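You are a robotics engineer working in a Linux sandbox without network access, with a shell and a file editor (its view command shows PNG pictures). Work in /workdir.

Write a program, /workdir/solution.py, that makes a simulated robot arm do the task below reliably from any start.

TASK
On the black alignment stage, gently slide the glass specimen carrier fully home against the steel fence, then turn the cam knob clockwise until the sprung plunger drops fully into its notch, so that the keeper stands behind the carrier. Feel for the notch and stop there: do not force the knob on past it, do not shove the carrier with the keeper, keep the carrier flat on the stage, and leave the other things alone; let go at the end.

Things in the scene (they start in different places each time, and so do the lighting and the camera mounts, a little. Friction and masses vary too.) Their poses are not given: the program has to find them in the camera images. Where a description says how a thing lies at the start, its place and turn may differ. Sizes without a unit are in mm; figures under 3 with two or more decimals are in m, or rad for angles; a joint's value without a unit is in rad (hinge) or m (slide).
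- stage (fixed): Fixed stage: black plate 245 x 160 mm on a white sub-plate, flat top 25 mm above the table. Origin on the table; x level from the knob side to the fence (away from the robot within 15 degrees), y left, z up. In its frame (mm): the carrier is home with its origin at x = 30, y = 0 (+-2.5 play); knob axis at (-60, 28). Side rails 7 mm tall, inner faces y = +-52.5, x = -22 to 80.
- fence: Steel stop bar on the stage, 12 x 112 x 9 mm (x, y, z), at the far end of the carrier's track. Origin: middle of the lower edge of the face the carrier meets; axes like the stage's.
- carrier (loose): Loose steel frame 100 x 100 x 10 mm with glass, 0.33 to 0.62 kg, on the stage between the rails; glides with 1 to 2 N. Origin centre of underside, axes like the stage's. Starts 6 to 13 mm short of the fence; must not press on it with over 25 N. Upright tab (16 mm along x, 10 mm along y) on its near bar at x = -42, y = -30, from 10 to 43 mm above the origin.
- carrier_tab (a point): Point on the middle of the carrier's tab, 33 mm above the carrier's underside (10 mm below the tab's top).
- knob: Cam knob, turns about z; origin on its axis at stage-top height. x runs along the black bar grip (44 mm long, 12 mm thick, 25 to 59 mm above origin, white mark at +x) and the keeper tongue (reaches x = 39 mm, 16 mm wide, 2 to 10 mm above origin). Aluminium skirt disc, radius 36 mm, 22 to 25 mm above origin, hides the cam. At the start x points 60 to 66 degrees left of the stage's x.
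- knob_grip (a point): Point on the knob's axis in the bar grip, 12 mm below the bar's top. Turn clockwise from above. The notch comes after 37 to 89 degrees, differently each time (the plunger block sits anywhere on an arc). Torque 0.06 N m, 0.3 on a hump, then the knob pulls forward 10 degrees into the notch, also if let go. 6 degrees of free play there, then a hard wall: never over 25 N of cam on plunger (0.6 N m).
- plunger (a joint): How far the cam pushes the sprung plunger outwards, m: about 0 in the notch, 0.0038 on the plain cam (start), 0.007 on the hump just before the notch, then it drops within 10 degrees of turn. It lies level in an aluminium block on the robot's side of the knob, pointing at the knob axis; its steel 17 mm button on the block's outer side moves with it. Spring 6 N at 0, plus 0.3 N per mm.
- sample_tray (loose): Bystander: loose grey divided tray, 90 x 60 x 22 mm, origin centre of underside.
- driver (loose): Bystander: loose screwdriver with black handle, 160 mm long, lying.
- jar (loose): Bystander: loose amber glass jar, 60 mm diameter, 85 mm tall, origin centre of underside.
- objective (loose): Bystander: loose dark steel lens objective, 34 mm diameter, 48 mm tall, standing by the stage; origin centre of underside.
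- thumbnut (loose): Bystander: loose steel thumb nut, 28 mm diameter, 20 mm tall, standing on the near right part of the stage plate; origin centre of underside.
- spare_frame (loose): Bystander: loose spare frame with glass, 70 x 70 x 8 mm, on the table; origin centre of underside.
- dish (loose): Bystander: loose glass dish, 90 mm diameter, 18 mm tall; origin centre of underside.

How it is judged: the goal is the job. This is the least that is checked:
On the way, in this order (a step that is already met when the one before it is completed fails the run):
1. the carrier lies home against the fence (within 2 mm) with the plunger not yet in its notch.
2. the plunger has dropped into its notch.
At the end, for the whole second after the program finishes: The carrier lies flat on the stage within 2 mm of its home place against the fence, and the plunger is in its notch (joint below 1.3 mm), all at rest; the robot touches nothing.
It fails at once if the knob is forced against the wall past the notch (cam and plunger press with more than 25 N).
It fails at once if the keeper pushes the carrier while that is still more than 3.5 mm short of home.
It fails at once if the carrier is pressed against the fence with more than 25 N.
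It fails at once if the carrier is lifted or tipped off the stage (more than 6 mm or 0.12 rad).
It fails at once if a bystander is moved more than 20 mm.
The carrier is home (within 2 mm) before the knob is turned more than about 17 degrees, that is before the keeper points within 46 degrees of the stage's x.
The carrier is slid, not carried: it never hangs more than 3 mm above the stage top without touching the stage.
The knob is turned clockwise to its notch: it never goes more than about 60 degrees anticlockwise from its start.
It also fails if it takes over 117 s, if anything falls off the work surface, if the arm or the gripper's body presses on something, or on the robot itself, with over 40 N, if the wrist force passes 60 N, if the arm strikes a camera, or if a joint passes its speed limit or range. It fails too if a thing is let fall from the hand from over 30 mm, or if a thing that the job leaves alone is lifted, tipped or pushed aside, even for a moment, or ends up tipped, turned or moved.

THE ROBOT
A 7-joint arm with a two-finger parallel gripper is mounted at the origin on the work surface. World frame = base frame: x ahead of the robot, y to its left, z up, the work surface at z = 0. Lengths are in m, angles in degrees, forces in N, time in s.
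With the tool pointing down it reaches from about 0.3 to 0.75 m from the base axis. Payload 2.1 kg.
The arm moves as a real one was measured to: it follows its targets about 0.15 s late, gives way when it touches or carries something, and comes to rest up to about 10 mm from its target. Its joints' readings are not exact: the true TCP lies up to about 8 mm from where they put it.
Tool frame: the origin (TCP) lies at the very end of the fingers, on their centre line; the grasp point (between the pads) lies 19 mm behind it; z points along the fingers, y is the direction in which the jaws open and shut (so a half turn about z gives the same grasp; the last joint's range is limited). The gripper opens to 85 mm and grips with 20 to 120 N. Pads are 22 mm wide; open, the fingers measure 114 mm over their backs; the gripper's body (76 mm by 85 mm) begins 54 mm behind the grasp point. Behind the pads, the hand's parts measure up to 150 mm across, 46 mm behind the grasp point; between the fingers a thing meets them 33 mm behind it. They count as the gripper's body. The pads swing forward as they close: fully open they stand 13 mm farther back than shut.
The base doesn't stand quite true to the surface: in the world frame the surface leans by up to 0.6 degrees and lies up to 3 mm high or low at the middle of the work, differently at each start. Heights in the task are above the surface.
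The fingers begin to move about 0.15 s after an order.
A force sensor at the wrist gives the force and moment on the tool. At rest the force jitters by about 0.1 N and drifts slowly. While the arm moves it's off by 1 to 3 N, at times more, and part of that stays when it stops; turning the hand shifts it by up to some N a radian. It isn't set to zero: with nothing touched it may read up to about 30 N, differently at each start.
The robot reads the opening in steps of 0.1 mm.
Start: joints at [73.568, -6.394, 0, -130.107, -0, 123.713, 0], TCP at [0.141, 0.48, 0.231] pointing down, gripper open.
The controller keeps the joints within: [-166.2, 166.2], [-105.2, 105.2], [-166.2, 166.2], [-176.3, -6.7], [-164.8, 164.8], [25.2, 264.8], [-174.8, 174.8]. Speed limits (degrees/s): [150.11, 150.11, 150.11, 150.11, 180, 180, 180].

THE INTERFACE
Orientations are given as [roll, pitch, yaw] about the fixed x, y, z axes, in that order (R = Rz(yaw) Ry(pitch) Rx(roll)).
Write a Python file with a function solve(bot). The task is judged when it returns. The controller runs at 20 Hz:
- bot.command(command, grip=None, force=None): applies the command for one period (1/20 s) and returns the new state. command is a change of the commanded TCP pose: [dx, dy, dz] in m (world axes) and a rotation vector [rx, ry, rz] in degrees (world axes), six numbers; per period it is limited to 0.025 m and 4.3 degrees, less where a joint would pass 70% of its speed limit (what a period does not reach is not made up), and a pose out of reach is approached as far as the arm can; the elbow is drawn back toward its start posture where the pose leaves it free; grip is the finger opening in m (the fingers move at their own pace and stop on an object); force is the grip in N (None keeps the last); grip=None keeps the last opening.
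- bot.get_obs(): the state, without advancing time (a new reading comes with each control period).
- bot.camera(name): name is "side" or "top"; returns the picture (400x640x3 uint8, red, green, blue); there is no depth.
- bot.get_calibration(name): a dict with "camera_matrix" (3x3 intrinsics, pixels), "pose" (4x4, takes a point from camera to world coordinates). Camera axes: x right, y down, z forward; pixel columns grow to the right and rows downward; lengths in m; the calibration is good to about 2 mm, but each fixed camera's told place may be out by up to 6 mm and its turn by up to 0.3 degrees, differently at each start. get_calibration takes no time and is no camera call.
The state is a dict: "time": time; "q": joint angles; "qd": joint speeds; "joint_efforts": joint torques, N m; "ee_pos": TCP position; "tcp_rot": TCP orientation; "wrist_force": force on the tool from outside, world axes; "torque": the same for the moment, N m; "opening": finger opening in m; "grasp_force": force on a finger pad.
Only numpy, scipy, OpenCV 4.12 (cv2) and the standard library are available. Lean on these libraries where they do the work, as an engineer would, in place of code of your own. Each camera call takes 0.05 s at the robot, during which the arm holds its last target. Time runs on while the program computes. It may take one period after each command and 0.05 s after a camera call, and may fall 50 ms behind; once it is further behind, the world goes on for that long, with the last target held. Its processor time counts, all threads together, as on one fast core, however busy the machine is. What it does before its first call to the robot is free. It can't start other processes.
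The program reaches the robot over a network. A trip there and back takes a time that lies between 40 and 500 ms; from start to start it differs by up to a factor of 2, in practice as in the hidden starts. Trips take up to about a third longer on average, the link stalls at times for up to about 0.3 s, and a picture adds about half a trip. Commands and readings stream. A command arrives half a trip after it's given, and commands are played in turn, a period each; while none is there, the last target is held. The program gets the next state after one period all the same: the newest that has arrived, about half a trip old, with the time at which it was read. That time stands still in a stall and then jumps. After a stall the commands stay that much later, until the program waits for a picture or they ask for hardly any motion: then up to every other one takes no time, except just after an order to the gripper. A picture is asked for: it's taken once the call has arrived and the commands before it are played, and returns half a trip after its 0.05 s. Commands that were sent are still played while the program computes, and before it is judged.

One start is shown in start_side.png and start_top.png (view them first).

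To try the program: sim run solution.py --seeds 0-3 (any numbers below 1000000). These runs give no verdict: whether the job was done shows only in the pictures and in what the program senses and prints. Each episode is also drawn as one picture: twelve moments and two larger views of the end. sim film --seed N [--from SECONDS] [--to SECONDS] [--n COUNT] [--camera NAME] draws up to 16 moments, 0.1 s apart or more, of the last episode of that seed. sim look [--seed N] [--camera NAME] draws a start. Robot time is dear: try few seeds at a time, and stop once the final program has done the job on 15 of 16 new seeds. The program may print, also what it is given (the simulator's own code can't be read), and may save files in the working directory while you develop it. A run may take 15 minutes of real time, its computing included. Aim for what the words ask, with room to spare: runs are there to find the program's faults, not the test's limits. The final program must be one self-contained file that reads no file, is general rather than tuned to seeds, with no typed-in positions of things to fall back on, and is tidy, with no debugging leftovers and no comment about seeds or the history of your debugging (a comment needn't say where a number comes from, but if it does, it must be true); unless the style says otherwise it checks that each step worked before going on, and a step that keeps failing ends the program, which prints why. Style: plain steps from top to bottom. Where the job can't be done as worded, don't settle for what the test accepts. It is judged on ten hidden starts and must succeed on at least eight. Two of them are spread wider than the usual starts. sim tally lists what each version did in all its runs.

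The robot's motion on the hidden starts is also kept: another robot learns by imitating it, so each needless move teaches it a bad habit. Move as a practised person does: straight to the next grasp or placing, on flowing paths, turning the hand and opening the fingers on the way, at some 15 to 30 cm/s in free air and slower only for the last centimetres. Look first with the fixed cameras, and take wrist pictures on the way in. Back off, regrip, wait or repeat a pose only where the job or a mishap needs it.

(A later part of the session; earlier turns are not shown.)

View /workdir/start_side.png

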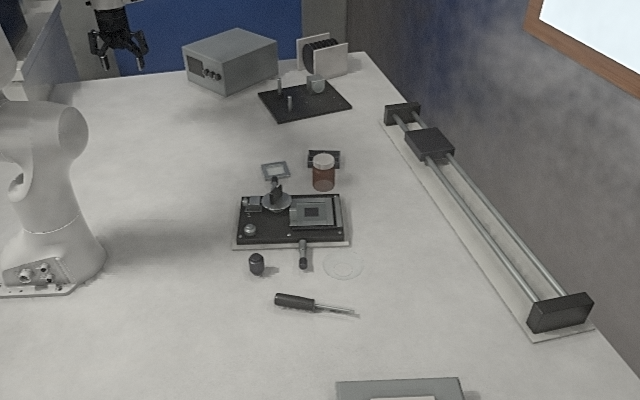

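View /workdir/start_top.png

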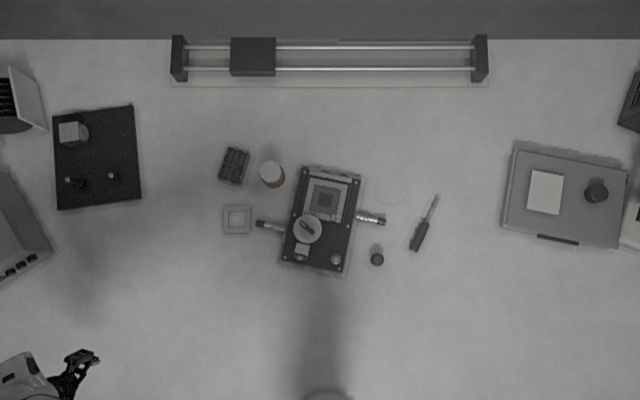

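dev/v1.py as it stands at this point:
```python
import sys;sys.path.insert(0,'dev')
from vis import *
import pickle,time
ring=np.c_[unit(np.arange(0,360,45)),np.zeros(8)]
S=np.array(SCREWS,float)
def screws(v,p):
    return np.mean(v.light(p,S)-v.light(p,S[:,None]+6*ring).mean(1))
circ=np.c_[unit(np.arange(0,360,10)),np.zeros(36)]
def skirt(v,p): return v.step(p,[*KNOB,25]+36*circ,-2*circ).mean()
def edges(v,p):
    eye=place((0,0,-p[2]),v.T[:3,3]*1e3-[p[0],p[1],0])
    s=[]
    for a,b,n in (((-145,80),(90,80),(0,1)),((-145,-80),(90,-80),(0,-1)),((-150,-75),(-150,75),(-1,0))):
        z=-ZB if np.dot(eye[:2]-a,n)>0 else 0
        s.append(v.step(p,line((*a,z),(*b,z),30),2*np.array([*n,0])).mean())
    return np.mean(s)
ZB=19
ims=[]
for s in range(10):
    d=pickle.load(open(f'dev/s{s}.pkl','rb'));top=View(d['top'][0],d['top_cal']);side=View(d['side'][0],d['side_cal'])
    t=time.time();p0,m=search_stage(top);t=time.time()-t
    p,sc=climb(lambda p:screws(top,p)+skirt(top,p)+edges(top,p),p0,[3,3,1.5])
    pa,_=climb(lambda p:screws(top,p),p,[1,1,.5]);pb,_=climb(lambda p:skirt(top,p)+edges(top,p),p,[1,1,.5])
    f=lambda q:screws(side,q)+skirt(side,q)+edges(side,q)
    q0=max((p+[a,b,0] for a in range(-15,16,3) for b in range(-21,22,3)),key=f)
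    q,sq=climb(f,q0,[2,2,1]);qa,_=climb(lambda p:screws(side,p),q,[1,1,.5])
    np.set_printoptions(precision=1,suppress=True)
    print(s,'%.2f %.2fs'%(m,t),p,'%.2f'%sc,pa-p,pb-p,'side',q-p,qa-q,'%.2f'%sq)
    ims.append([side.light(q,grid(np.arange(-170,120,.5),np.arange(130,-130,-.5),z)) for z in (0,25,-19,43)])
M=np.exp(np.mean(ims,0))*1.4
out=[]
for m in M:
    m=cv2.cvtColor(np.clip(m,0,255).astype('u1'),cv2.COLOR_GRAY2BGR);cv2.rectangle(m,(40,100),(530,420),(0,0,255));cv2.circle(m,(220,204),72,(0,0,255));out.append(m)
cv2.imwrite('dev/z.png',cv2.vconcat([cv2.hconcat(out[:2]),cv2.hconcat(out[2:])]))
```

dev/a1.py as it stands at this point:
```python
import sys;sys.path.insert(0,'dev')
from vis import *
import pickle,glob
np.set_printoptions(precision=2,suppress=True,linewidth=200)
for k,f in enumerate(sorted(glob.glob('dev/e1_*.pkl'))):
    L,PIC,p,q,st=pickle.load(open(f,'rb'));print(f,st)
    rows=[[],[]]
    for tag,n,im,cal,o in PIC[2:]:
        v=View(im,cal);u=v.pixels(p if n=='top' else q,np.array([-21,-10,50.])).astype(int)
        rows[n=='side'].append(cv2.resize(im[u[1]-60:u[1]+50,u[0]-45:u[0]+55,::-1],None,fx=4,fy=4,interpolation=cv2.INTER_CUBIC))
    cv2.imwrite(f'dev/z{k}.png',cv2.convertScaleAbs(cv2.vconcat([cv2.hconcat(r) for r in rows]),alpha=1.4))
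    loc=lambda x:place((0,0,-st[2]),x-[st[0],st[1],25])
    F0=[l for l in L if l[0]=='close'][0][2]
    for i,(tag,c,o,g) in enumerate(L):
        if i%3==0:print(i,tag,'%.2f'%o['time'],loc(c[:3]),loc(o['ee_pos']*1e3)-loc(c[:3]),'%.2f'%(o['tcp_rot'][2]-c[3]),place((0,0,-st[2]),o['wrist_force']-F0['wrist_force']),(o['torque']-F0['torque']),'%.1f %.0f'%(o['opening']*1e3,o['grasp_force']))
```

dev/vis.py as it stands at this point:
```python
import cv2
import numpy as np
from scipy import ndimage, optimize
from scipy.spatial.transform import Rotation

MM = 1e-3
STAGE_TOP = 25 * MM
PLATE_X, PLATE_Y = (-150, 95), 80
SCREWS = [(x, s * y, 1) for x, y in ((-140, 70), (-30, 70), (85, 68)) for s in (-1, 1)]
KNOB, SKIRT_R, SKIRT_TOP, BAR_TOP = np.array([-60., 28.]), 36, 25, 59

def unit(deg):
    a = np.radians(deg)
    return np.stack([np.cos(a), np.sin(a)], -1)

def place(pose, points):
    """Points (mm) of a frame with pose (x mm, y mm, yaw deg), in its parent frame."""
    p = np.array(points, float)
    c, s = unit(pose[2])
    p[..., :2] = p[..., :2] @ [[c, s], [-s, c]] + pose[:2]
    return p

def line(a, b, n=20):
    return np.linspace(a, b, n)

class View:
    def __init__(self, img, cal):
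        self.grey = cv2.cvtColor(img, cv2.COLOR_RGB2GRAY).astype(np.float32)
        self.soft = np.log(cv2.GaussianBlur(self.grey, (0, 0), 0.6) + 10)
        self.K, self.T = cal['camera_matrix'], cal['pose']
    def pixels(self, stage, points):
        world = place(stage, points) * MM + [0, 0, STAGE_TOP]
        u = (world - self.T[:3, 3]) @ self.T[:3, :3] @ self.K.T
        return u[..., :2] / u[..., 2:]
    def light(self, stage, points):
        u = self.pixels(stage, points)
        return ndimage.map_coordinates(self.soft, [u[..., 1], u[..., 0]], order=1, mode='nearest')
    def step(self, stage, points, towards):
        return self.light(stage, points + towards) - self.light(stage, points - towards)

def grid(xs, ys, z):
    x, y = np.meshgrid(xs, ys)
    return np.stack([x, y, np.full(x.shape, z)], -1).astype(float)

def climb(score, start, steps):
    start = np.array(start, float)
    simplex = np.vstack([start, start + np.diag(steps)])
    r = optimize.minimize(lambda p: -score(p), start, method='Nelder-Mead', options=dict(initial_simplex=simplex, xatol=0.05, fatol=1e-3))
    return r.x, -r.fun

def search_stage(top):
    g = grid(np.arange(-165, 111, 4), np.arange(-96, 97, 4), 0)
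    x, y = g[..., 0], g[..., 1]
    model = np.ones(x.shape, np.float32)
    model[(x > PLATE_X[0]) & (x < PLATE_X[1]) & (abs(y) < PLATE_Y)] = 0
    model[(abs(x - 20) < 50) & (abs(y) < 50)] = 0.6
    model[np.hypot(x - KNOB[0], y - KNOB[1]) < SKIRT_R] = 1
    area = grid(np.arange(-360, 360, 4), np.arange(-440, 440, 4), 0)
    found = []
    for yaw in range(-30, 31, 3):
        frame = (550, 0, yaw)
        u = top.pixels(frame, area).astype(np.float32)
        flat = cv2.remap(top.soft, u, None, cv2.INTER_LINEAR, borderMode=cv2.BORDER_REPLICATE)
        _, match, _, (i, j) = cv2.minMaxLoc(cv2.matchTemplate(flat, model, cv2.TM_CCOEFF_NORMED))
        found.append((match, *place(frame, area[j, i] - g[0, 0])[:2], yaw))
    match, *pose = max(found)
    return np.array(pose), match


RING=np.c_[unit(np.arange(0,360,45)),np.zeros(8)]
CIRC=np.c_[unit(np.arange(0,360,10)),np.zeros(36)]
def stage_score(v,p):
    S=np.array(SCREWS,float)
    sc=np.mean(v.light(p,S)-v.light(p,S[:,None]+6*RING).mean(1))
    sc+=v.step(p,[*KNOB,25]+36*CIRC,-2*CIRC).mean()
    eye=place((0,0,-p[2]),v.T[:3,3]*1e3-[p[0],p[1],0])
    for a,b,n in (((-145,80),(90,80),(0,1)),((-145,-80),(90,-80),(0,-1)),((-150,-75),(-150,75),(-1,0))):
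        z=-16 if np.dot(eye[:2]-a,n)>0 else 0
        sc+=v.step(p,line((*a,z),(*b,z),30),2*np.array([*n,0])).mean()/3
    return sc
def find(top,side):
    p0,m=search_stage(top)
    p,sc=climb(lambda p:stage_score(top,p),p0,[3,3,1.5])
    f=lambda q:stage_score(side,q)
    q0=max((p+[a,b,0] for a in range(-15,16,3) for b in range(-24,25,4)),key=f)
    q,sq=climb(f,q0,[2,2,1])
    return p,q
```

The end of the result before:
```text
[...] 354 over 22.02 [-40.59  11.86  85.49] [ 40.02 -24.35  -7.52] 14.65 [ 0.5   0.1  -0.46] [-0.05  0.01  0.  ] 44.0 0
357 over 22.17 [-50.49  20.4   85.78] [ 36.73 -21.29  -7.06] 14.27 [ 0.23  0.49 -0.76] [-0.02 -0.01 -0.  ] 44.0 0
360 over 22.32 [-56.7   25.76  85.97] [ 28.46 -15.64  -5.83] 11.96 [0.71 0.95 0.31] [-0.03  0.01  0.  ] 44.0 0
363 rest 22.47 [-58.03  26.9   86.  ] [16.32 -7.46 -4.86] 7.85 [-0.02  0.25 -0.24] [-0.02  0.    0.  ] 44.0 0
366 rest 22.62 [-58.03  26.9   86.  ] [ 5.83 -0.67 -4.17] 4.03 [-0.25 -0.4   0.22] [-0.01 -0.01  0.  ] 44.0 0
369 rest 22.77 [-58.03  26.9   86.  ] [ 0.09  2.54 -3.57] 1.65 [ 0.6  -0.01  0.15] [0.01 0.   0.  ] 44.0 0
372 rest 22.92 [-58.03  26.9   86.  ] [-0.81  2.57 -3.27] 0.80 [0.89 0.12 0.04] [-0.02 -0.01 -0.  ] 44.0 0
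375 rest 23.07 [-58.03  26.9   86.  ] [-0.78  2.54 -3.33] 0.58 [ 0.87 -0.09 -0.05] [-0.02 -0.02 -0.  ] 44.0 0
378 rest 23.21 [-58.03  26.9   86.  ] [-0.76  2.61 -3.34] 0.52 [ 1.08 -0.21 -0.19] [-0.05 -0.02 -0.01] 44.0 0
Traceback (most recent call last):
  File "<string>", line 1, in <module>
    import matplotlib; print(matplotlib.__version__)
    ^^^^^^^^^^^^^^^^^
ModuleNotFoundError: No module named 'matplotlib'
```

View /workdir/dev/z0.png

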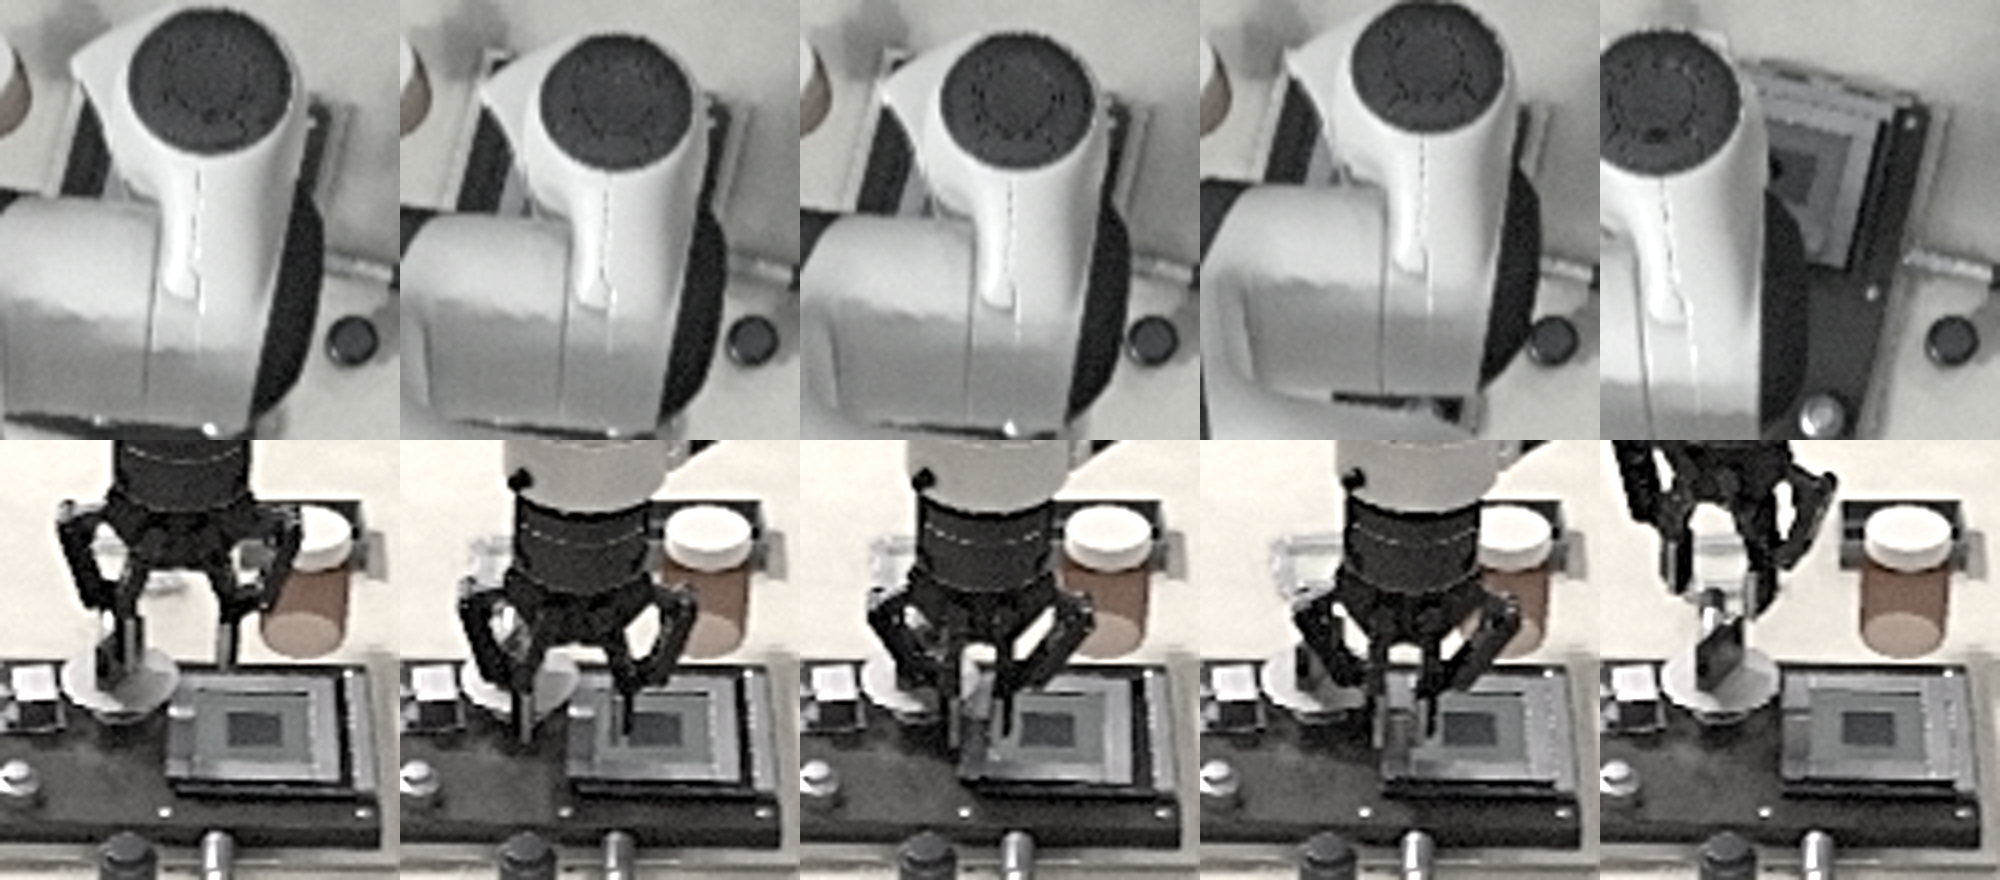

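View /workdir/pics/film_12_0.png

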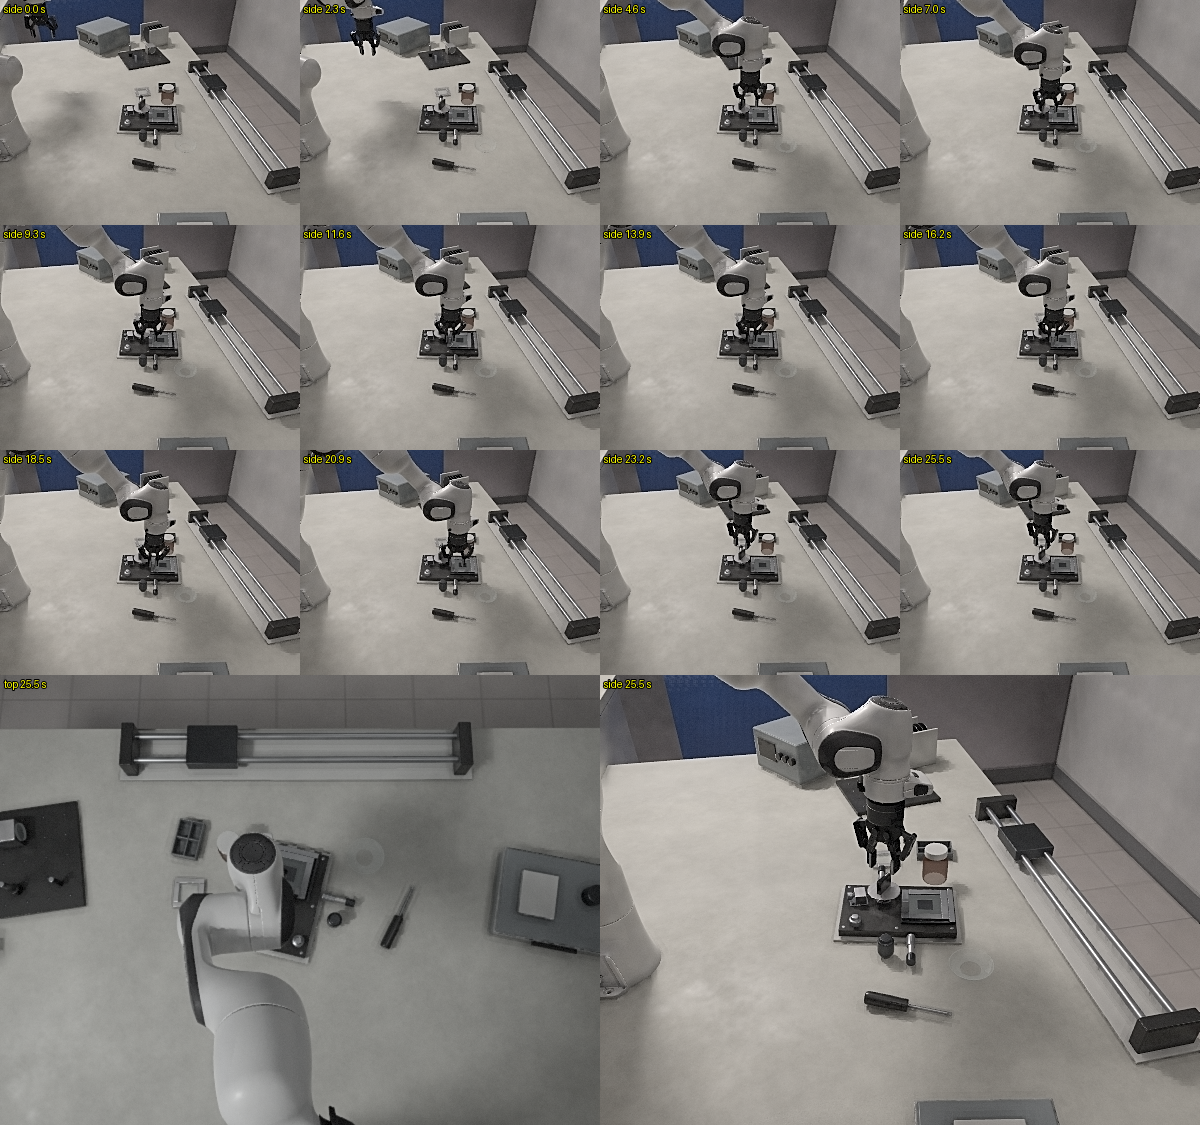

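```bash
cd /workdir; cat > dev/v2.py <<'E'
import sys;sys.path.insert(0,'dev')
from vis import *
import pickle,glob,time
np.set_printoptions(precision=1,suppress=True,linewidth=200)
def carrier_score(view,stage,pose):
    sc=0
    for half,z,sign in ((50,10,-1),(35,10,1),(17,8,1)):
        for a in (0,90,180,270):
            if half==50 and a in (0,180): continue
            pts=place(pose,place((0,0,a),line((half,-.7*half,z),(half,.7*half,z),12)))
            sc+=sign*view.step(stage,pts,np.r_[1.5*unit(a+pose[2]),0]).mean()
    return sc
def carrier(view,st):
    f=lambda p:carrier_score(view,st,p)
    return climb(f,max(((x,0,0) for x in range(10,33,2)),key=f),[1,1,1])
def bar(view,st):
    def f(p):
        pose=(*KNOB,p[0]);n=np.r_[2*unit(p[0]+90),0]
        return sum(s*view.step(st,place(pose,line((-20,6*s,59),(20,6*s,59))),n).mean() for s in(-1,1))
    def g(p):
        pose=(*KNOB,p[0])
        return view.light(st,place(pose,line((9,0,59),(19,0,59)))).mean()-view.light(st,place(pose,line((-19,0,59),(-3,0,59)))).mean()-sum(view.light(st,place(pose,line((9,s,59),(19,s,59)))).mean() for s in (-4.5,4.5))/2
    A=np.arange(40,90,.5)
    return max(A,key=lambda a:f([a])),max(A,key=lambda a:g([a]))
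if __name__=='__main__':
  for s in range(10):
    d=pickle.load(open(f'dev/s{s}.pkl','rb'));top=View(d['top'][0],d['top_cal']);side=View(d['side'][0],d['side_cal'])
    p,q=find(top,side);t=time.time();a=carrier(top,p);t=time.time()-t
    print(s,a,carrier(side,q),bar(top,p),t)
  for f in sorted(glob.glob('dev/e1_*.pkl')):
    L,PIC,p,q,st=pickle.load(open(f,'rb'))
    for tag,n,im,cal,o in PIC:
        v=View(im,cal)
        if n=='side': print(tag,carrier(v,q))
        elif tag!='start':
            R=Rotation.from_euler('xyz',o['tcp_rot'],degrees=True).as_matrix()
            for H in (380,400):
                c=o['ee_pos']*1e3-H*R[:,2]-[0,0,25]
                fn=lambda x:v.step((0,0,0),c+[x[0],x[1],0]+x[2]*CIRC,1.5*CIRC).mean()
                x0=max(((a,b,r) for a in range(-30,31,3) for b in range(-15,16,3) for r in (30,33)),key=fn)
                print('  cap',H,*climb(fn,x0,[1,1,1]),end='')
            print()
    tag,n,im,cal,o=PIC[3];v=View(im,cal);R=Rotation.from_euler('xyz',o['tcp_rot'],degrees=True).as_matrix()
    im=cv2.resize(im[...,::-1],None,fx=3,fy=3,interpolation=cv2.INTER_CUBIC)
    for H in (0,360,380,400):
        for u in v.pixels((0,0,0),o['ee_pos']*1e3-H*R[:,2]-[0,0,25]+CIRC*(31 if H else 1)): cv2.circle(im,tuple((u*3+1).astype(int)),1,(0,0,255) if H!=380 else (0,255,0))
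    cv2.imwrite('dev/z.png',im[:800,600:1400])
E
python3 dev/v2.py; python3 dev/a1.py | awk '/e1_/{n++} n==2' | sed -n '42,105p' | awk 'NR%2'; ls dev/e1*
```

View /workdir/dev/z.png

```text
0 (array([21.3,  0.5, -0.2]), np.float64(2.503726005554199)) (array([21. ,  0.5,  1.4]), np.float64(2.3645997047424316)) (np.float64(60.0), np.float64(62.5)) 0.05159735679626465
1 (array([21.1, -0.8,  0.1]), np.float64(2.100578546524048)) (array([20.3, -1.3, -0.2]), np.float64(1.5232712030410767)) (np.float64(63.5), np.float64(63.5)) 0.05829739570617676
2 (array([19. ,  0.5, -0.4]), np.float64(2.6444592475891113)) (array([19.2,  0.9,  0.7]), np.float64(1.6071079969406128)) (np.float64(63.0), np.float64(63.5)) 0.052520751953125
3 (array([21.4, -0.6,  0.3]), np.float64(2.721378803253174)) (array([20.3, -0.7, -0.6]), np.float64(2.488988161087036)) (np.float64(64.0), np.float64(66.0)) 0.05391669273376465
4 (array([23.6,  0.2,  0.6]), np.float64(2.4911532402038574)) (array([23.5,  1.5,  0.4]), np.float64(1.9194488525390625)) (np.float64(62.0), np.float64(62.0)) 0.04636096954345703
5 (array([16.9,  0.7, -0.1]), np.float64(2.7273590564727783)) (array([17.5,  0.9, -0.7]), np.float64(2.315157890319824)) (np.float64(63.0), np.float64(62.5)) 0.06188321113586426
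6 (array([22.6, -1. ,  0.4]), np.float64(2.0258727073669434)) (array([21.9,  0.5,  0.3]), np.float64(2.719036102294922)) (np.float64(64.0), np.float64(64.0)) 0.06829333305358887
7 (array([22.3, -0.2, -0.2]), np.float64(2.630427837371826)) (array([22.2,  1.2,  0.5]), np.float64(1.3608447313308716)) (np.float64(62.5), np.float64(62.0)) 0.06298136711120605
8 (array([17.7, -0.1,  0.1]), np.float64(3.106780767440796)) (array([17.3,  1.2, -1.1]), np.float64(1.4973092079162598)) (np.float64(64.0), np.float64(64.0)) 0.051137447357177734
9 (array([17. , -0.1, -0.6]), np.float64(2.772970199584961)) (array([17.2, -0.4, -0.3]), np.float64(1.9368700981140137)) (np.float64(65.5), np.float64(65.5)) 0.04917478561401367
start (array([21.1,  0.5,  1.4]), np.float64(2.3662450313568115))
  cap 380 [-4.9 -1.1 31. ] 0.6797783374786377  cap 400 [-10.6  -1.1  30.2] 0.695277214050293
hover (array([21. ,  0.5,  1.4]), np.float64(2.322542905807495))
  cap 380 [-5.3 -1.2 30.9] 0.6461558938026428  cap 400 [-11.2  -1.2  30.1] 0.6606850624084473
down (array([20.4,  0.6,  0.5]), np.float64(2.416444778442383))
  cap 380 [-5.1 -1.3 30.9] 0.6536434888839722  cap 400 [-10.9  -1.2  30. ] 0.6672822833061218
grip (array([26.3,  0.3,  0.6]), np.float64(1.9212127923965454))
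  cap 380 [-5.8 -1.  30.7] 0.6299446821212769  cap 400 [-12.1  -0.8  29.9] 0.6438496112823486
home (array([31.6,  0.7,  1.6]), np.float64(2.001406669616699))
  cap 380 [-4.7 -3.8 30.8] 0.6441395282745361  cap 400 [-10.8  -5.5  29.9] 0.6592347025871277
knobhover (array([30.5,  1.5, -0.6]), np.float64(2.109792709350586))
dev/e1.py
dev/e1_594.pkl
```

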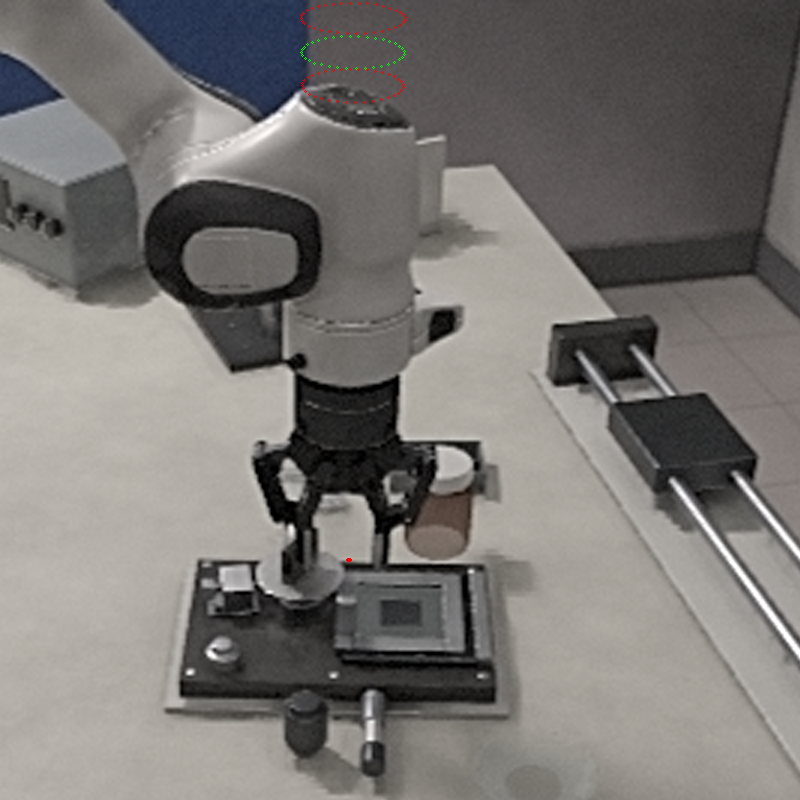

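```bash
cd /workdir; cat > solution.py <<'E'
"""Slide the specimen carrier home against the fence, then turn the cam knob into its notch.

Lengths are in mm and angles in degrees. A flat pose is (x, y, yaw); a hand pose is
(x, y, z, yaw) with the fingers pointing down. All heights count from the stage's top.
"""
import cv2
import numpy as np
from scipy import ndimage, optimize
from scipy.spatial.transform import Rotation

MM = 1e-3
PERIOD = 0.05
TRIES = 3

# The stage, in its own frame.
STAGE_TOP = 25
PLATE_NEAR, PLATE_FAR, PLATE_SIDE, PLATE_THICK = -150, 95, 80, 16
SCREWS = np.array([(x, side * y, 1.0) for x, y in ((-140, 70), (-30, 70), (85, 68))
                   for side in (-1, 1)])
HOME_X = 30
KNOB, SKIRT_RADIUS, SKIRT_TOP = (-60, 28), 36, 25
BAR_TOP, BAR_THICK = 59, 12
TAB, TAB_THICK = (-42, -30), 16         # in the carrier's frame

# The dark round cap on top of the wrist, relative to the fingertips.
CAP_HEIGHT, CAP_AHEAD, CAP_RADIUS, CAP_TILT = 347, 2.5, 32.5, 14

# The hand.
OPEN, GRIP_FORCE = 42, 25
TAB_Z, BAR_Z, CLEAR_Z = 25, 38, 74      # fingertip heights
DESCENT_SHORTFALL = 5                   # a descent ends this much nearer the base than its target
SEAT_FORCE, PUSH_SPEED, PUSH_LEAD = 4, 15, 19
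HUMP_TORQUE, WALL_TORQUE = 0.17, 0.45   # N m
TURN_SPEED, TURN_LEAD, TURN_MAX = 15, 9, 105
PEAK_TO_NOTCH = 12


class Failed(Exception):
    """A step did not work; the message says why."""


# ---------------------------------------------------------------- geometry

def unit(angle):
    """Level unit vector(s) at the given angle(s)."""
    a = np.radians(angle)
    return np.stack([np.cos(a), np.sin(a), np.zeros_like(a)], -1)


def place(frame, points):
    """Points given in a frame with a flat pose, expressed in that frame's parent."""
    axes = np.array([unit(frame[2]), unit(frame[2] + 90), (0, 0, 1)])
    return np.asarray(points, float) @ axes + (frame[0], frame[1], 0)


def hand_pose(stage, x, y, z, yaw):
    return np.r_[place(stage, (x, y, z)), stage[2] + yaw]


def grid(xs, ys):
    x, y = np.meshgrid(xs, ys)
    return np.stack([x, y, np.zeros_like(x)], -1)


CIRCLE = unit(np.arange(0, 360, 10))


# ---------------------------------------------------------------- vision

class View:
    """A picture from a fixed camera, sampled at 3D points."""

    def __init__(self, bot, name):
        grey = cv2.cvtColor(bot.camera(name), cv2.COLOR_RGB2GRAY).astype(np.float32)
        self.image = np.log(cv2.GaussianBlur(grey, (0, 0), 0.6) + 10)
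        calibration = bot.get_calibration(name)
        self.projection = calibration["pose"][:3, :3] @ calibration["camera_matrix"].T
        self.eye = calibration["pose"][:3, 3] / MM - (0, 0, STAGE_TOP)

    def pixels(self, frame, points):
        u = (place(frame, points) - self.eye) @ self.projection
        return u[..., :2] / u[..., 2:]

    def light(self, frame, points):
        u = self.pixels(frame, points)
        return ndimage.map_coordinates(self.image, [u[..., 1], u[..., 0]], order=1, mode="nearest")

    def contrast(self, frame, points, offset):
        """How much lighter it is on the offset's side of the points than on the other."""
        light = self.light(frame, [points + offset, points - offset])
        return light[0].mean() - light[1].mean()


def best_fit(score, guesses):
    """Refine the best of the guesses; returns it and its score."""
    start = np.array(max(guesses, key=score), float)
    simplex = np.vstack([start, start + np.eye(len(start))])
    fit = optimize.minimize(lambda p: -score(p), start, method="Nelder-Mead",
                            options=dict(initial_simplex=simplex, xatol=0.1, fatol=0.01))
    return fit.x, -fit.fun


def search_stage(top):
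    """Rough stage pose: a dark plate with a light carrier and skirt, anywhere within reach."""
    patch = grid(np.arange(-165, 111, 4), np.arange(-96, 97, 4))
    x, y = patch[..., 0], patch[..., 1]
    model = np.ones(x.shape, np.float32)
    model[(x > PLATE_NEAR) & (x < PLATE_FAR) & (abs(y) < PLATE_SIDE)] = 0
    model[(abs(x - 20) < 50) & (abs(y) < 50)] = 0.6
    model[np.hypot(x - KNOB[0], y - KNOB[1]) < SKIRT_RADIUS] = 1
    area = grid(np.arange(-360, 360, 4), np.arange(-440, 440, 4))
    found = []
    for yaw in range(-30, 31, 3):
        frame = (550, 0, yaw)
        flat = cv2.remap(top.image, top.pixels(frame, area).astype(np.float32), None,
                         cv2.INTER_LINEAR, borderMode=cv2.BORDER_REPLICATE)
        _, match, _, (col, row) = cv2.minMaxLoc(cv2.matchTemplate(flat, model, cv2.TM_CCOEFF_NORMED))
        found.append((match, *place(frame, area[row, col] - patch[0, 0])[:2], yaw))
    return max(found)[1:]


def fit_stage(view, guesses):
    """Stage pose from its screws, the knob's skirt and three edges of the plate."""
    around_screws = SCREWS[:, None] + 6 * CIRCLE[::4]
    skirt = (*KNOB, SKIRT_TOP) + SKIRT_RADIUS * CIRCLE
    corners = np.array([(PLATE_FAR, PLATE_SIDE, 0), (PLATE_NEAR, PLATE_SIDE, 0),
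                        (PLATE_NEAR, -PLATE_SIDE, 0), (PLATE_FAR, -PLATE_SIDE, 0)])
    edges, outward = [], []
    for a, b, facing in zip(corners, corners[1:], (90, 180, 270)):
        wall_seen = (view.eye - place(guesses[0], a)) @ unit(guesses[0][2] + facing) > 0
        edges.append(np.linspace(a, b, 32)[1:-1] - (0, 0, PLATE_THICK * wall_seen))
        outward.append([2 * unit(facing)])
    edges, outward = np.array(edges), np.array(outward)

    def score(stage):
        return (view.light(stage, SCREWS).mean() - view.light(stage, around_screws).mean()
                + view.contrast(stage, skirt, -2 * CIRCLE) + view.contrast(stage, edges, outward))
    return best_fit(score, guesses)


def fit_carrier(view, stage):
    """Carrier position on the stage, from the squares of its frame, glass and specimen."""
    edges, to_light = [], []
    for half, z, sign, sides in ((50, 10, -1, (90, 270)), (35, 10, 1, (0, 90, 180, 270)),
                                 (17, 8, 1, (0, 90, 180, 270))):
        edge = np.linspace((half, -0.7 * half, z), (half, 0.7 * half, z), 12)
        edges += [place((0, 0, side), edge) for side in sides]
        to_light += [[1.5 * sign * unit(side)] for side in sides]
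    edges, to_light = np.array(edges), np.array(to_light)
    return best_fit(lambda xy: view.contrast(stage, edges + (*xy, 0), to_light),
                    [(x, 0) for x in range(10, HOME_X + 3, 2)])


def fit_bar(top, stage):
    """Angle of the knob's bar on the stage, from its two long edges."""
    edges = np.array([np.linspace((-20, y, BAR_TOP), (20, y, BAR_TOP), 20)
                      for y in (-BAR_THICK / 2, BAR_THICK / 2)])
    outward = np.array([[(0, -2, 0)], [(0, 2, 0)]])

    def score(angle):
        return top.contrast(stage, place((*KNOB, angle), edges), place((0, 0, angle), outward))
    return max(np.arange(45, 85, 0.5), key=score)


def fit_wrist_shift(top, state):
    """How far the wrist's cap appears from where the joint readings put it."""
    tool = Rotation.from_euler("xyz", state["tcp_rot"], degrees=True)
    wrist = tool * Rotation.from_euler("ZX", [-state["q"][6], 180], degrees=True)
    radial = (wrist * Rotation.from_euler("y", CAP_TILT, degrees=True)).apply(CIRCLE)
    centre = state["ee_pos"] / MM - (0, 0, STAGE_TOP) + wrist.apply((CAP_AHEAD, 0, CAP_HEIGHT))
    rim = centre + CAP_RADIUS * radial
    return best_fit(lambda xy: top.contrast((*xy, 0), rim, 1.5 * radial),
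                    [(x, y) for x in range(-18, 19, 3) for y in range(-18, 19, 3)])


# ---------------------------------------------------------------- motion

class Arm:
    """Streams hand poses to the robot and keeps track of the commanded one."""

    def __init__(self, bot):
        self.bot = bot
        self.target = self.pose
        self.zero_sensor()

    @property
    def state(self):
        return self.bot.get_obs()

    @property
    def pose(self):
        return np.r_[self.state["ee_pos"] / MM - (0, 0, STAGE_TOP), self.state["tcp_rot"][2]]

    @property
    def opening(self):
        return self.state["opening"] / MM

    @property
    def force(self):
        return self.state["wrist_force"] - self.zero["wrist_force"]

    @property
    def twist(self):
        """Torque that resists a clockwise turn."""
        return self.state["torque"][2] - self.zero["torque"][2]

    def zero_sensor(self):
        self.zero = {key: np.array(self.state[key]) for key in ("wrist_force", "torque")}

    def step(self, target, opening=None):
        change = target - self.target
        self.target = np.array(target, float)
        grip = {} if opening is None else dict(grip=opening * MM, force=GRIP_FORCE)
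        self.bot.command([*(change[:3] * MM), 0, 0, change[3]], **grip)

    def hold(self, seconds):
        for _ in range(round(seconds / PERIOD)):
            self.step(self.target)

    def sweep(self, goal, seconds, rise=0, drop=0, opening=None):
        """A smooth curve that leaves `rise` upwards and arrives from `drop` above the goal."""
        up = np.array([0, 0, 1, 0])
        knots = np.array([self.target, self.target + rise * up, goal + drop * up, goal])
        for t in np.linspace(0, 1, round(seconds / PERIOD) + 1)[1:]:
            u = t * t * (3 - 2 * t)
            weights = [(1 - u) ** 3, 3 * u * (1 - u) ** 2, 3 * u * u * (1 - u), u ** 3]
            self.step(weights @ knots, opening)
            opening = None

    def close_on(self, thickness):
        """Close the fingers gently; true if they hold something of this thickness."""
        for opening in np.linspace(OPEN, thickness - 8, 11)[1:]:
            self.step(self.target, opening)
        for _ in range(30):
            self.step(self.target)
            if self.state["grasp_force"] > 10:
                break
        return abs(self.opening - thickness) < 4

    def let_go(self, goal):
        """Open the fingers while the target eases to the goal, so the hand doesn't spring away."""
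        self.step(self.target, OPEN)
        self.hold(0.1)
        self.sweep(goal, 0.25)


# ---------------------------------------------------------------- steps

def reach_down(arm, goal):
    """Bring the open fingers down around a thing, over everything on the way."""
    goal = goal + np.r_[DESCENT_SHORTFALL * goal[:2] / np.hypot(*goal[:2]), 0, 0]
    arm.zero_sensor()
    if arm.target[2] > CLEAR_Z - 5:
        arm.sweep(goal, 0.9, drop=0.6 * (CLEAR_Z - goal[2]))
    else:
        crest = CLEAR_Z + 32
        arm.sweep(goal, 2.0, rise=crest - arm.target[2], drop=crest - goal[2])
    arm.hold(0.2)


def push_home(arm, stage):
    """Slide the held carrier until the fence pushes back."""
    ahead = unit(stage[2])
    start = arm.pose
    for _ in range(120):
        if -arm.force @ ahead > SEAT_FORCE:
            arm.hold(0.25)
            if -arm.force @ ahead > SEAT_FORCE:
                return
        lead = (arm.target - arm.pose)[:3] @ ahead
        arm.step(arm.target + np.r_[ahead * PUSH_SPEED * PERIOD * (lead < PUSH_LEAD), 0])
    raise Failed("the carrier met no fence")


def turn_to_notch(arm):
    """Turn clockwise over the hump and stop in the notch behind it."""
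    start = arm.pose[3]
    peak, peak_yaw, stop = 0, start, None
    for _ in range(400):
        yaw, twist = arm.pose[3], arm.twist
        if twist > WALL_TORQUE:
            raise Failed("the knob is blocked")
        if stop is None:
            if twist > peak:
                peak, peak_yaw = twist, yaw
            if peak > HUMP_TORQUE and twist < 0.3 * peak:
                stop = peak_yaw - PEAK_TO_NOTCH
            elif start - yaw > TURN_MAX:
                raise Failed("felt no hump")
        elif yaw < stop + 1.5:
            return
        limit = yaw - TURN_LEAD if stop is None else stop
        turn = np.clip(arm.target[3] - limit, 0, TURN_SPEED * PERIOD)
        arm.step(arm.target - (0, 0, 0, turn))
    raise Failed("the knob does not turn")


def solve(bot):
    top, side = View(bot, "top"), View(bot, "side")
    seen, s1 = fit_stage(top, [search_stage(top)])
    seen_side, s2 = fit_stage(side, [seen + (x, y, 0) for x in range(-16, 17, 4) for y in range(-25, 26, 5)])
    carrier, s3 = fit_carrier(top, seen)
    bar = fit_bar(top, seen)
    print(seen, s1, seen_side, s2, carrier, s3, bar)
    arm = Arm(bot)
    tab = carrier + TAB
    arm.sweep(hand_pose(seen, *tab, CLEAR_Z, 90), 3.0, drop=35, opening=OPEN)
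    arm.hold(0.3)
    shift, s4 = fit_wrist_shift(View(bot, "top"), arm.state)
    print('shift', shift, s4)
    stage = seen - (*shift, 0)
    reach_down(arm, hand_pose(stage, *tab, TAB_Z, 90))
    print(arm.close_on(TAB_THICK))
    push_home(arm, stage)
    home = arm.pose
    print('home err', place((0, 0, -stage[2]), (home - hand_pose(stage, HOME_X + TAB[0], tab[1], TAB_Z, 90))[:3]))
    arm.let_go(np.r_[home[:2], arm.target[2:]])
    reach_down(arm, hand_pose(stage, *KNOB, BAR_Z, bar))
    print(arm.close_on(BAR_THICK))
    print('carrier', fit_carrier(View(bot, "side"), seen_side))
    turn_to_notch(arm)
    arm.hold(1)
    arm.let_go(arm.target)
    arm.sweep(arm.target + (0, 0, 70, 0), 0.8)
E
cat > dev/wrap.py <<'E'

import pickle as _p
_solve=solve
class _B:
    def __init__(s,b): s.b=b;s.L=[];s.P=[];o=b.get_obs();s.c=np.r_[o['ee_pos']*1e3,o['tcp_rot'][2]];s.g=None
    def get_obs(s): return s.b.get_obs()
    def get_calibration(s,n): return s.b.get_calibration(n)
    def camera(s,n):
        im=s.b.camera(n);s.P.append((n,im,s.b.get_calibration(n),s.b.get_obs()));return im
    def command(s,c,grip=None,force=None):
        import sys
        f=sys._getframe(2);t=[]
        while f.f_code.co_name not in('solve',) and len(t)<4: t.append(f.f_code.co_name);f=f.f_back
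        o=s.b.command(c,grip,force);s.c=s.c+[c[0]*1e3,c[1]*1e3,c[2]*1e3,c[5]]
        s.L.append(('/'.join(t[::-1]),s.c,o,grip));return o
def solve(bot):
    b=_B(bot)
    try: _solve(b)
    finally:
        for _ in range(6): bot.command([0]*6)
        b.camera('side')
        n='%04d'%(b.P[0][2]['pose'][0,3]*1e6%1e4);print('log',n)
        _p.dump((b.L,b.P),open('/workdir/dev/r_%s.pkl'%n,'wb'))
E
cat > dev/run.sh <<'E'
cat solution.py dev/wrap.py > dev/w.py; sim run dev/w.py --seeds $1
E
cat > dev/show.py <<'E'
import sys;sys.path.insert(0,'.')
from solution import *
import pickle
np.set_printoptions(precision=1,suppress=True,linewidth=200,floatmode='fixed',sign=' ')
class FB:
    def __init__(s,p):s.p=p
    def camera(s,n):return s.p[1]
    def get_calibration(s,n):return s.p[2]
def load(n):
    L,P=pickle.load(open(f'dev/r_{n}.pkl','rb'));V=[View(FB(p),0) for p in P]
    seen=fit_stage(V[0],[search_stage(V[0])])[0];sh=fit_wrist_shift(V[2],P[2][3])[0]
    return L,P,V,seen,seen-(*sh,0)
if __name__=='__main__':
    L,P,V,seen,st=load(sys.argv[1]);loc=lambda x:place((0,0,-st[2]),x-[st[0],st[1],25]);Z=L[68][2]
    for i,(tag,c,o,g) in enumerate(L):
        if i>=int(sys.argv[2]) and i%int(sys.argv[3])==0:print(i,tag[-18:].ljust(18),'%.2f'%o['time'],loc(c[:3]),loc(o['ee_pos']*1e3),'%.1f %.1f'%(c[3]-st[2],o['tcp_rot'][2]-st[2]),place((0,0,-st[2]),o['wrist_force']-Z['wrist_force']),'%.3f'%(o['torque']-Z['torque'])[2],'%.1f %.0f'%(o['opening']*1e3,o['grasp_force']))
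E
sh dev/run.sh 2
```

```text
seed 2: ran (21.27 s, 0.07 s of it while the program computed)
  peaks (forces smoothed over 0.04 s; joint_speed as a share of its limit): {'wrist_N': 6.84, 'joint_speed': 0.39}
  printed:
    [617.47970196   4.13946178 -11.69503313] 1.5692558288574219 [614.65780805   7.80944089 -11.25557104] 1.3601560592651367 [19.2130127   0.51831055] 0.2685737609863281 63.0
    shift [ 4.72479248 -0.17443848] 0.45940089225769043
    True
    home err [ 2.86185424  2.67184097 -0.6815077 ]
    True
    carrier (array([29.66357422,  1.35644531]), np.float64(0.1750469207763672))
    log 9775
seed 2 drawn, picture: /workdir/pics/film_13_2.png
1 run
```

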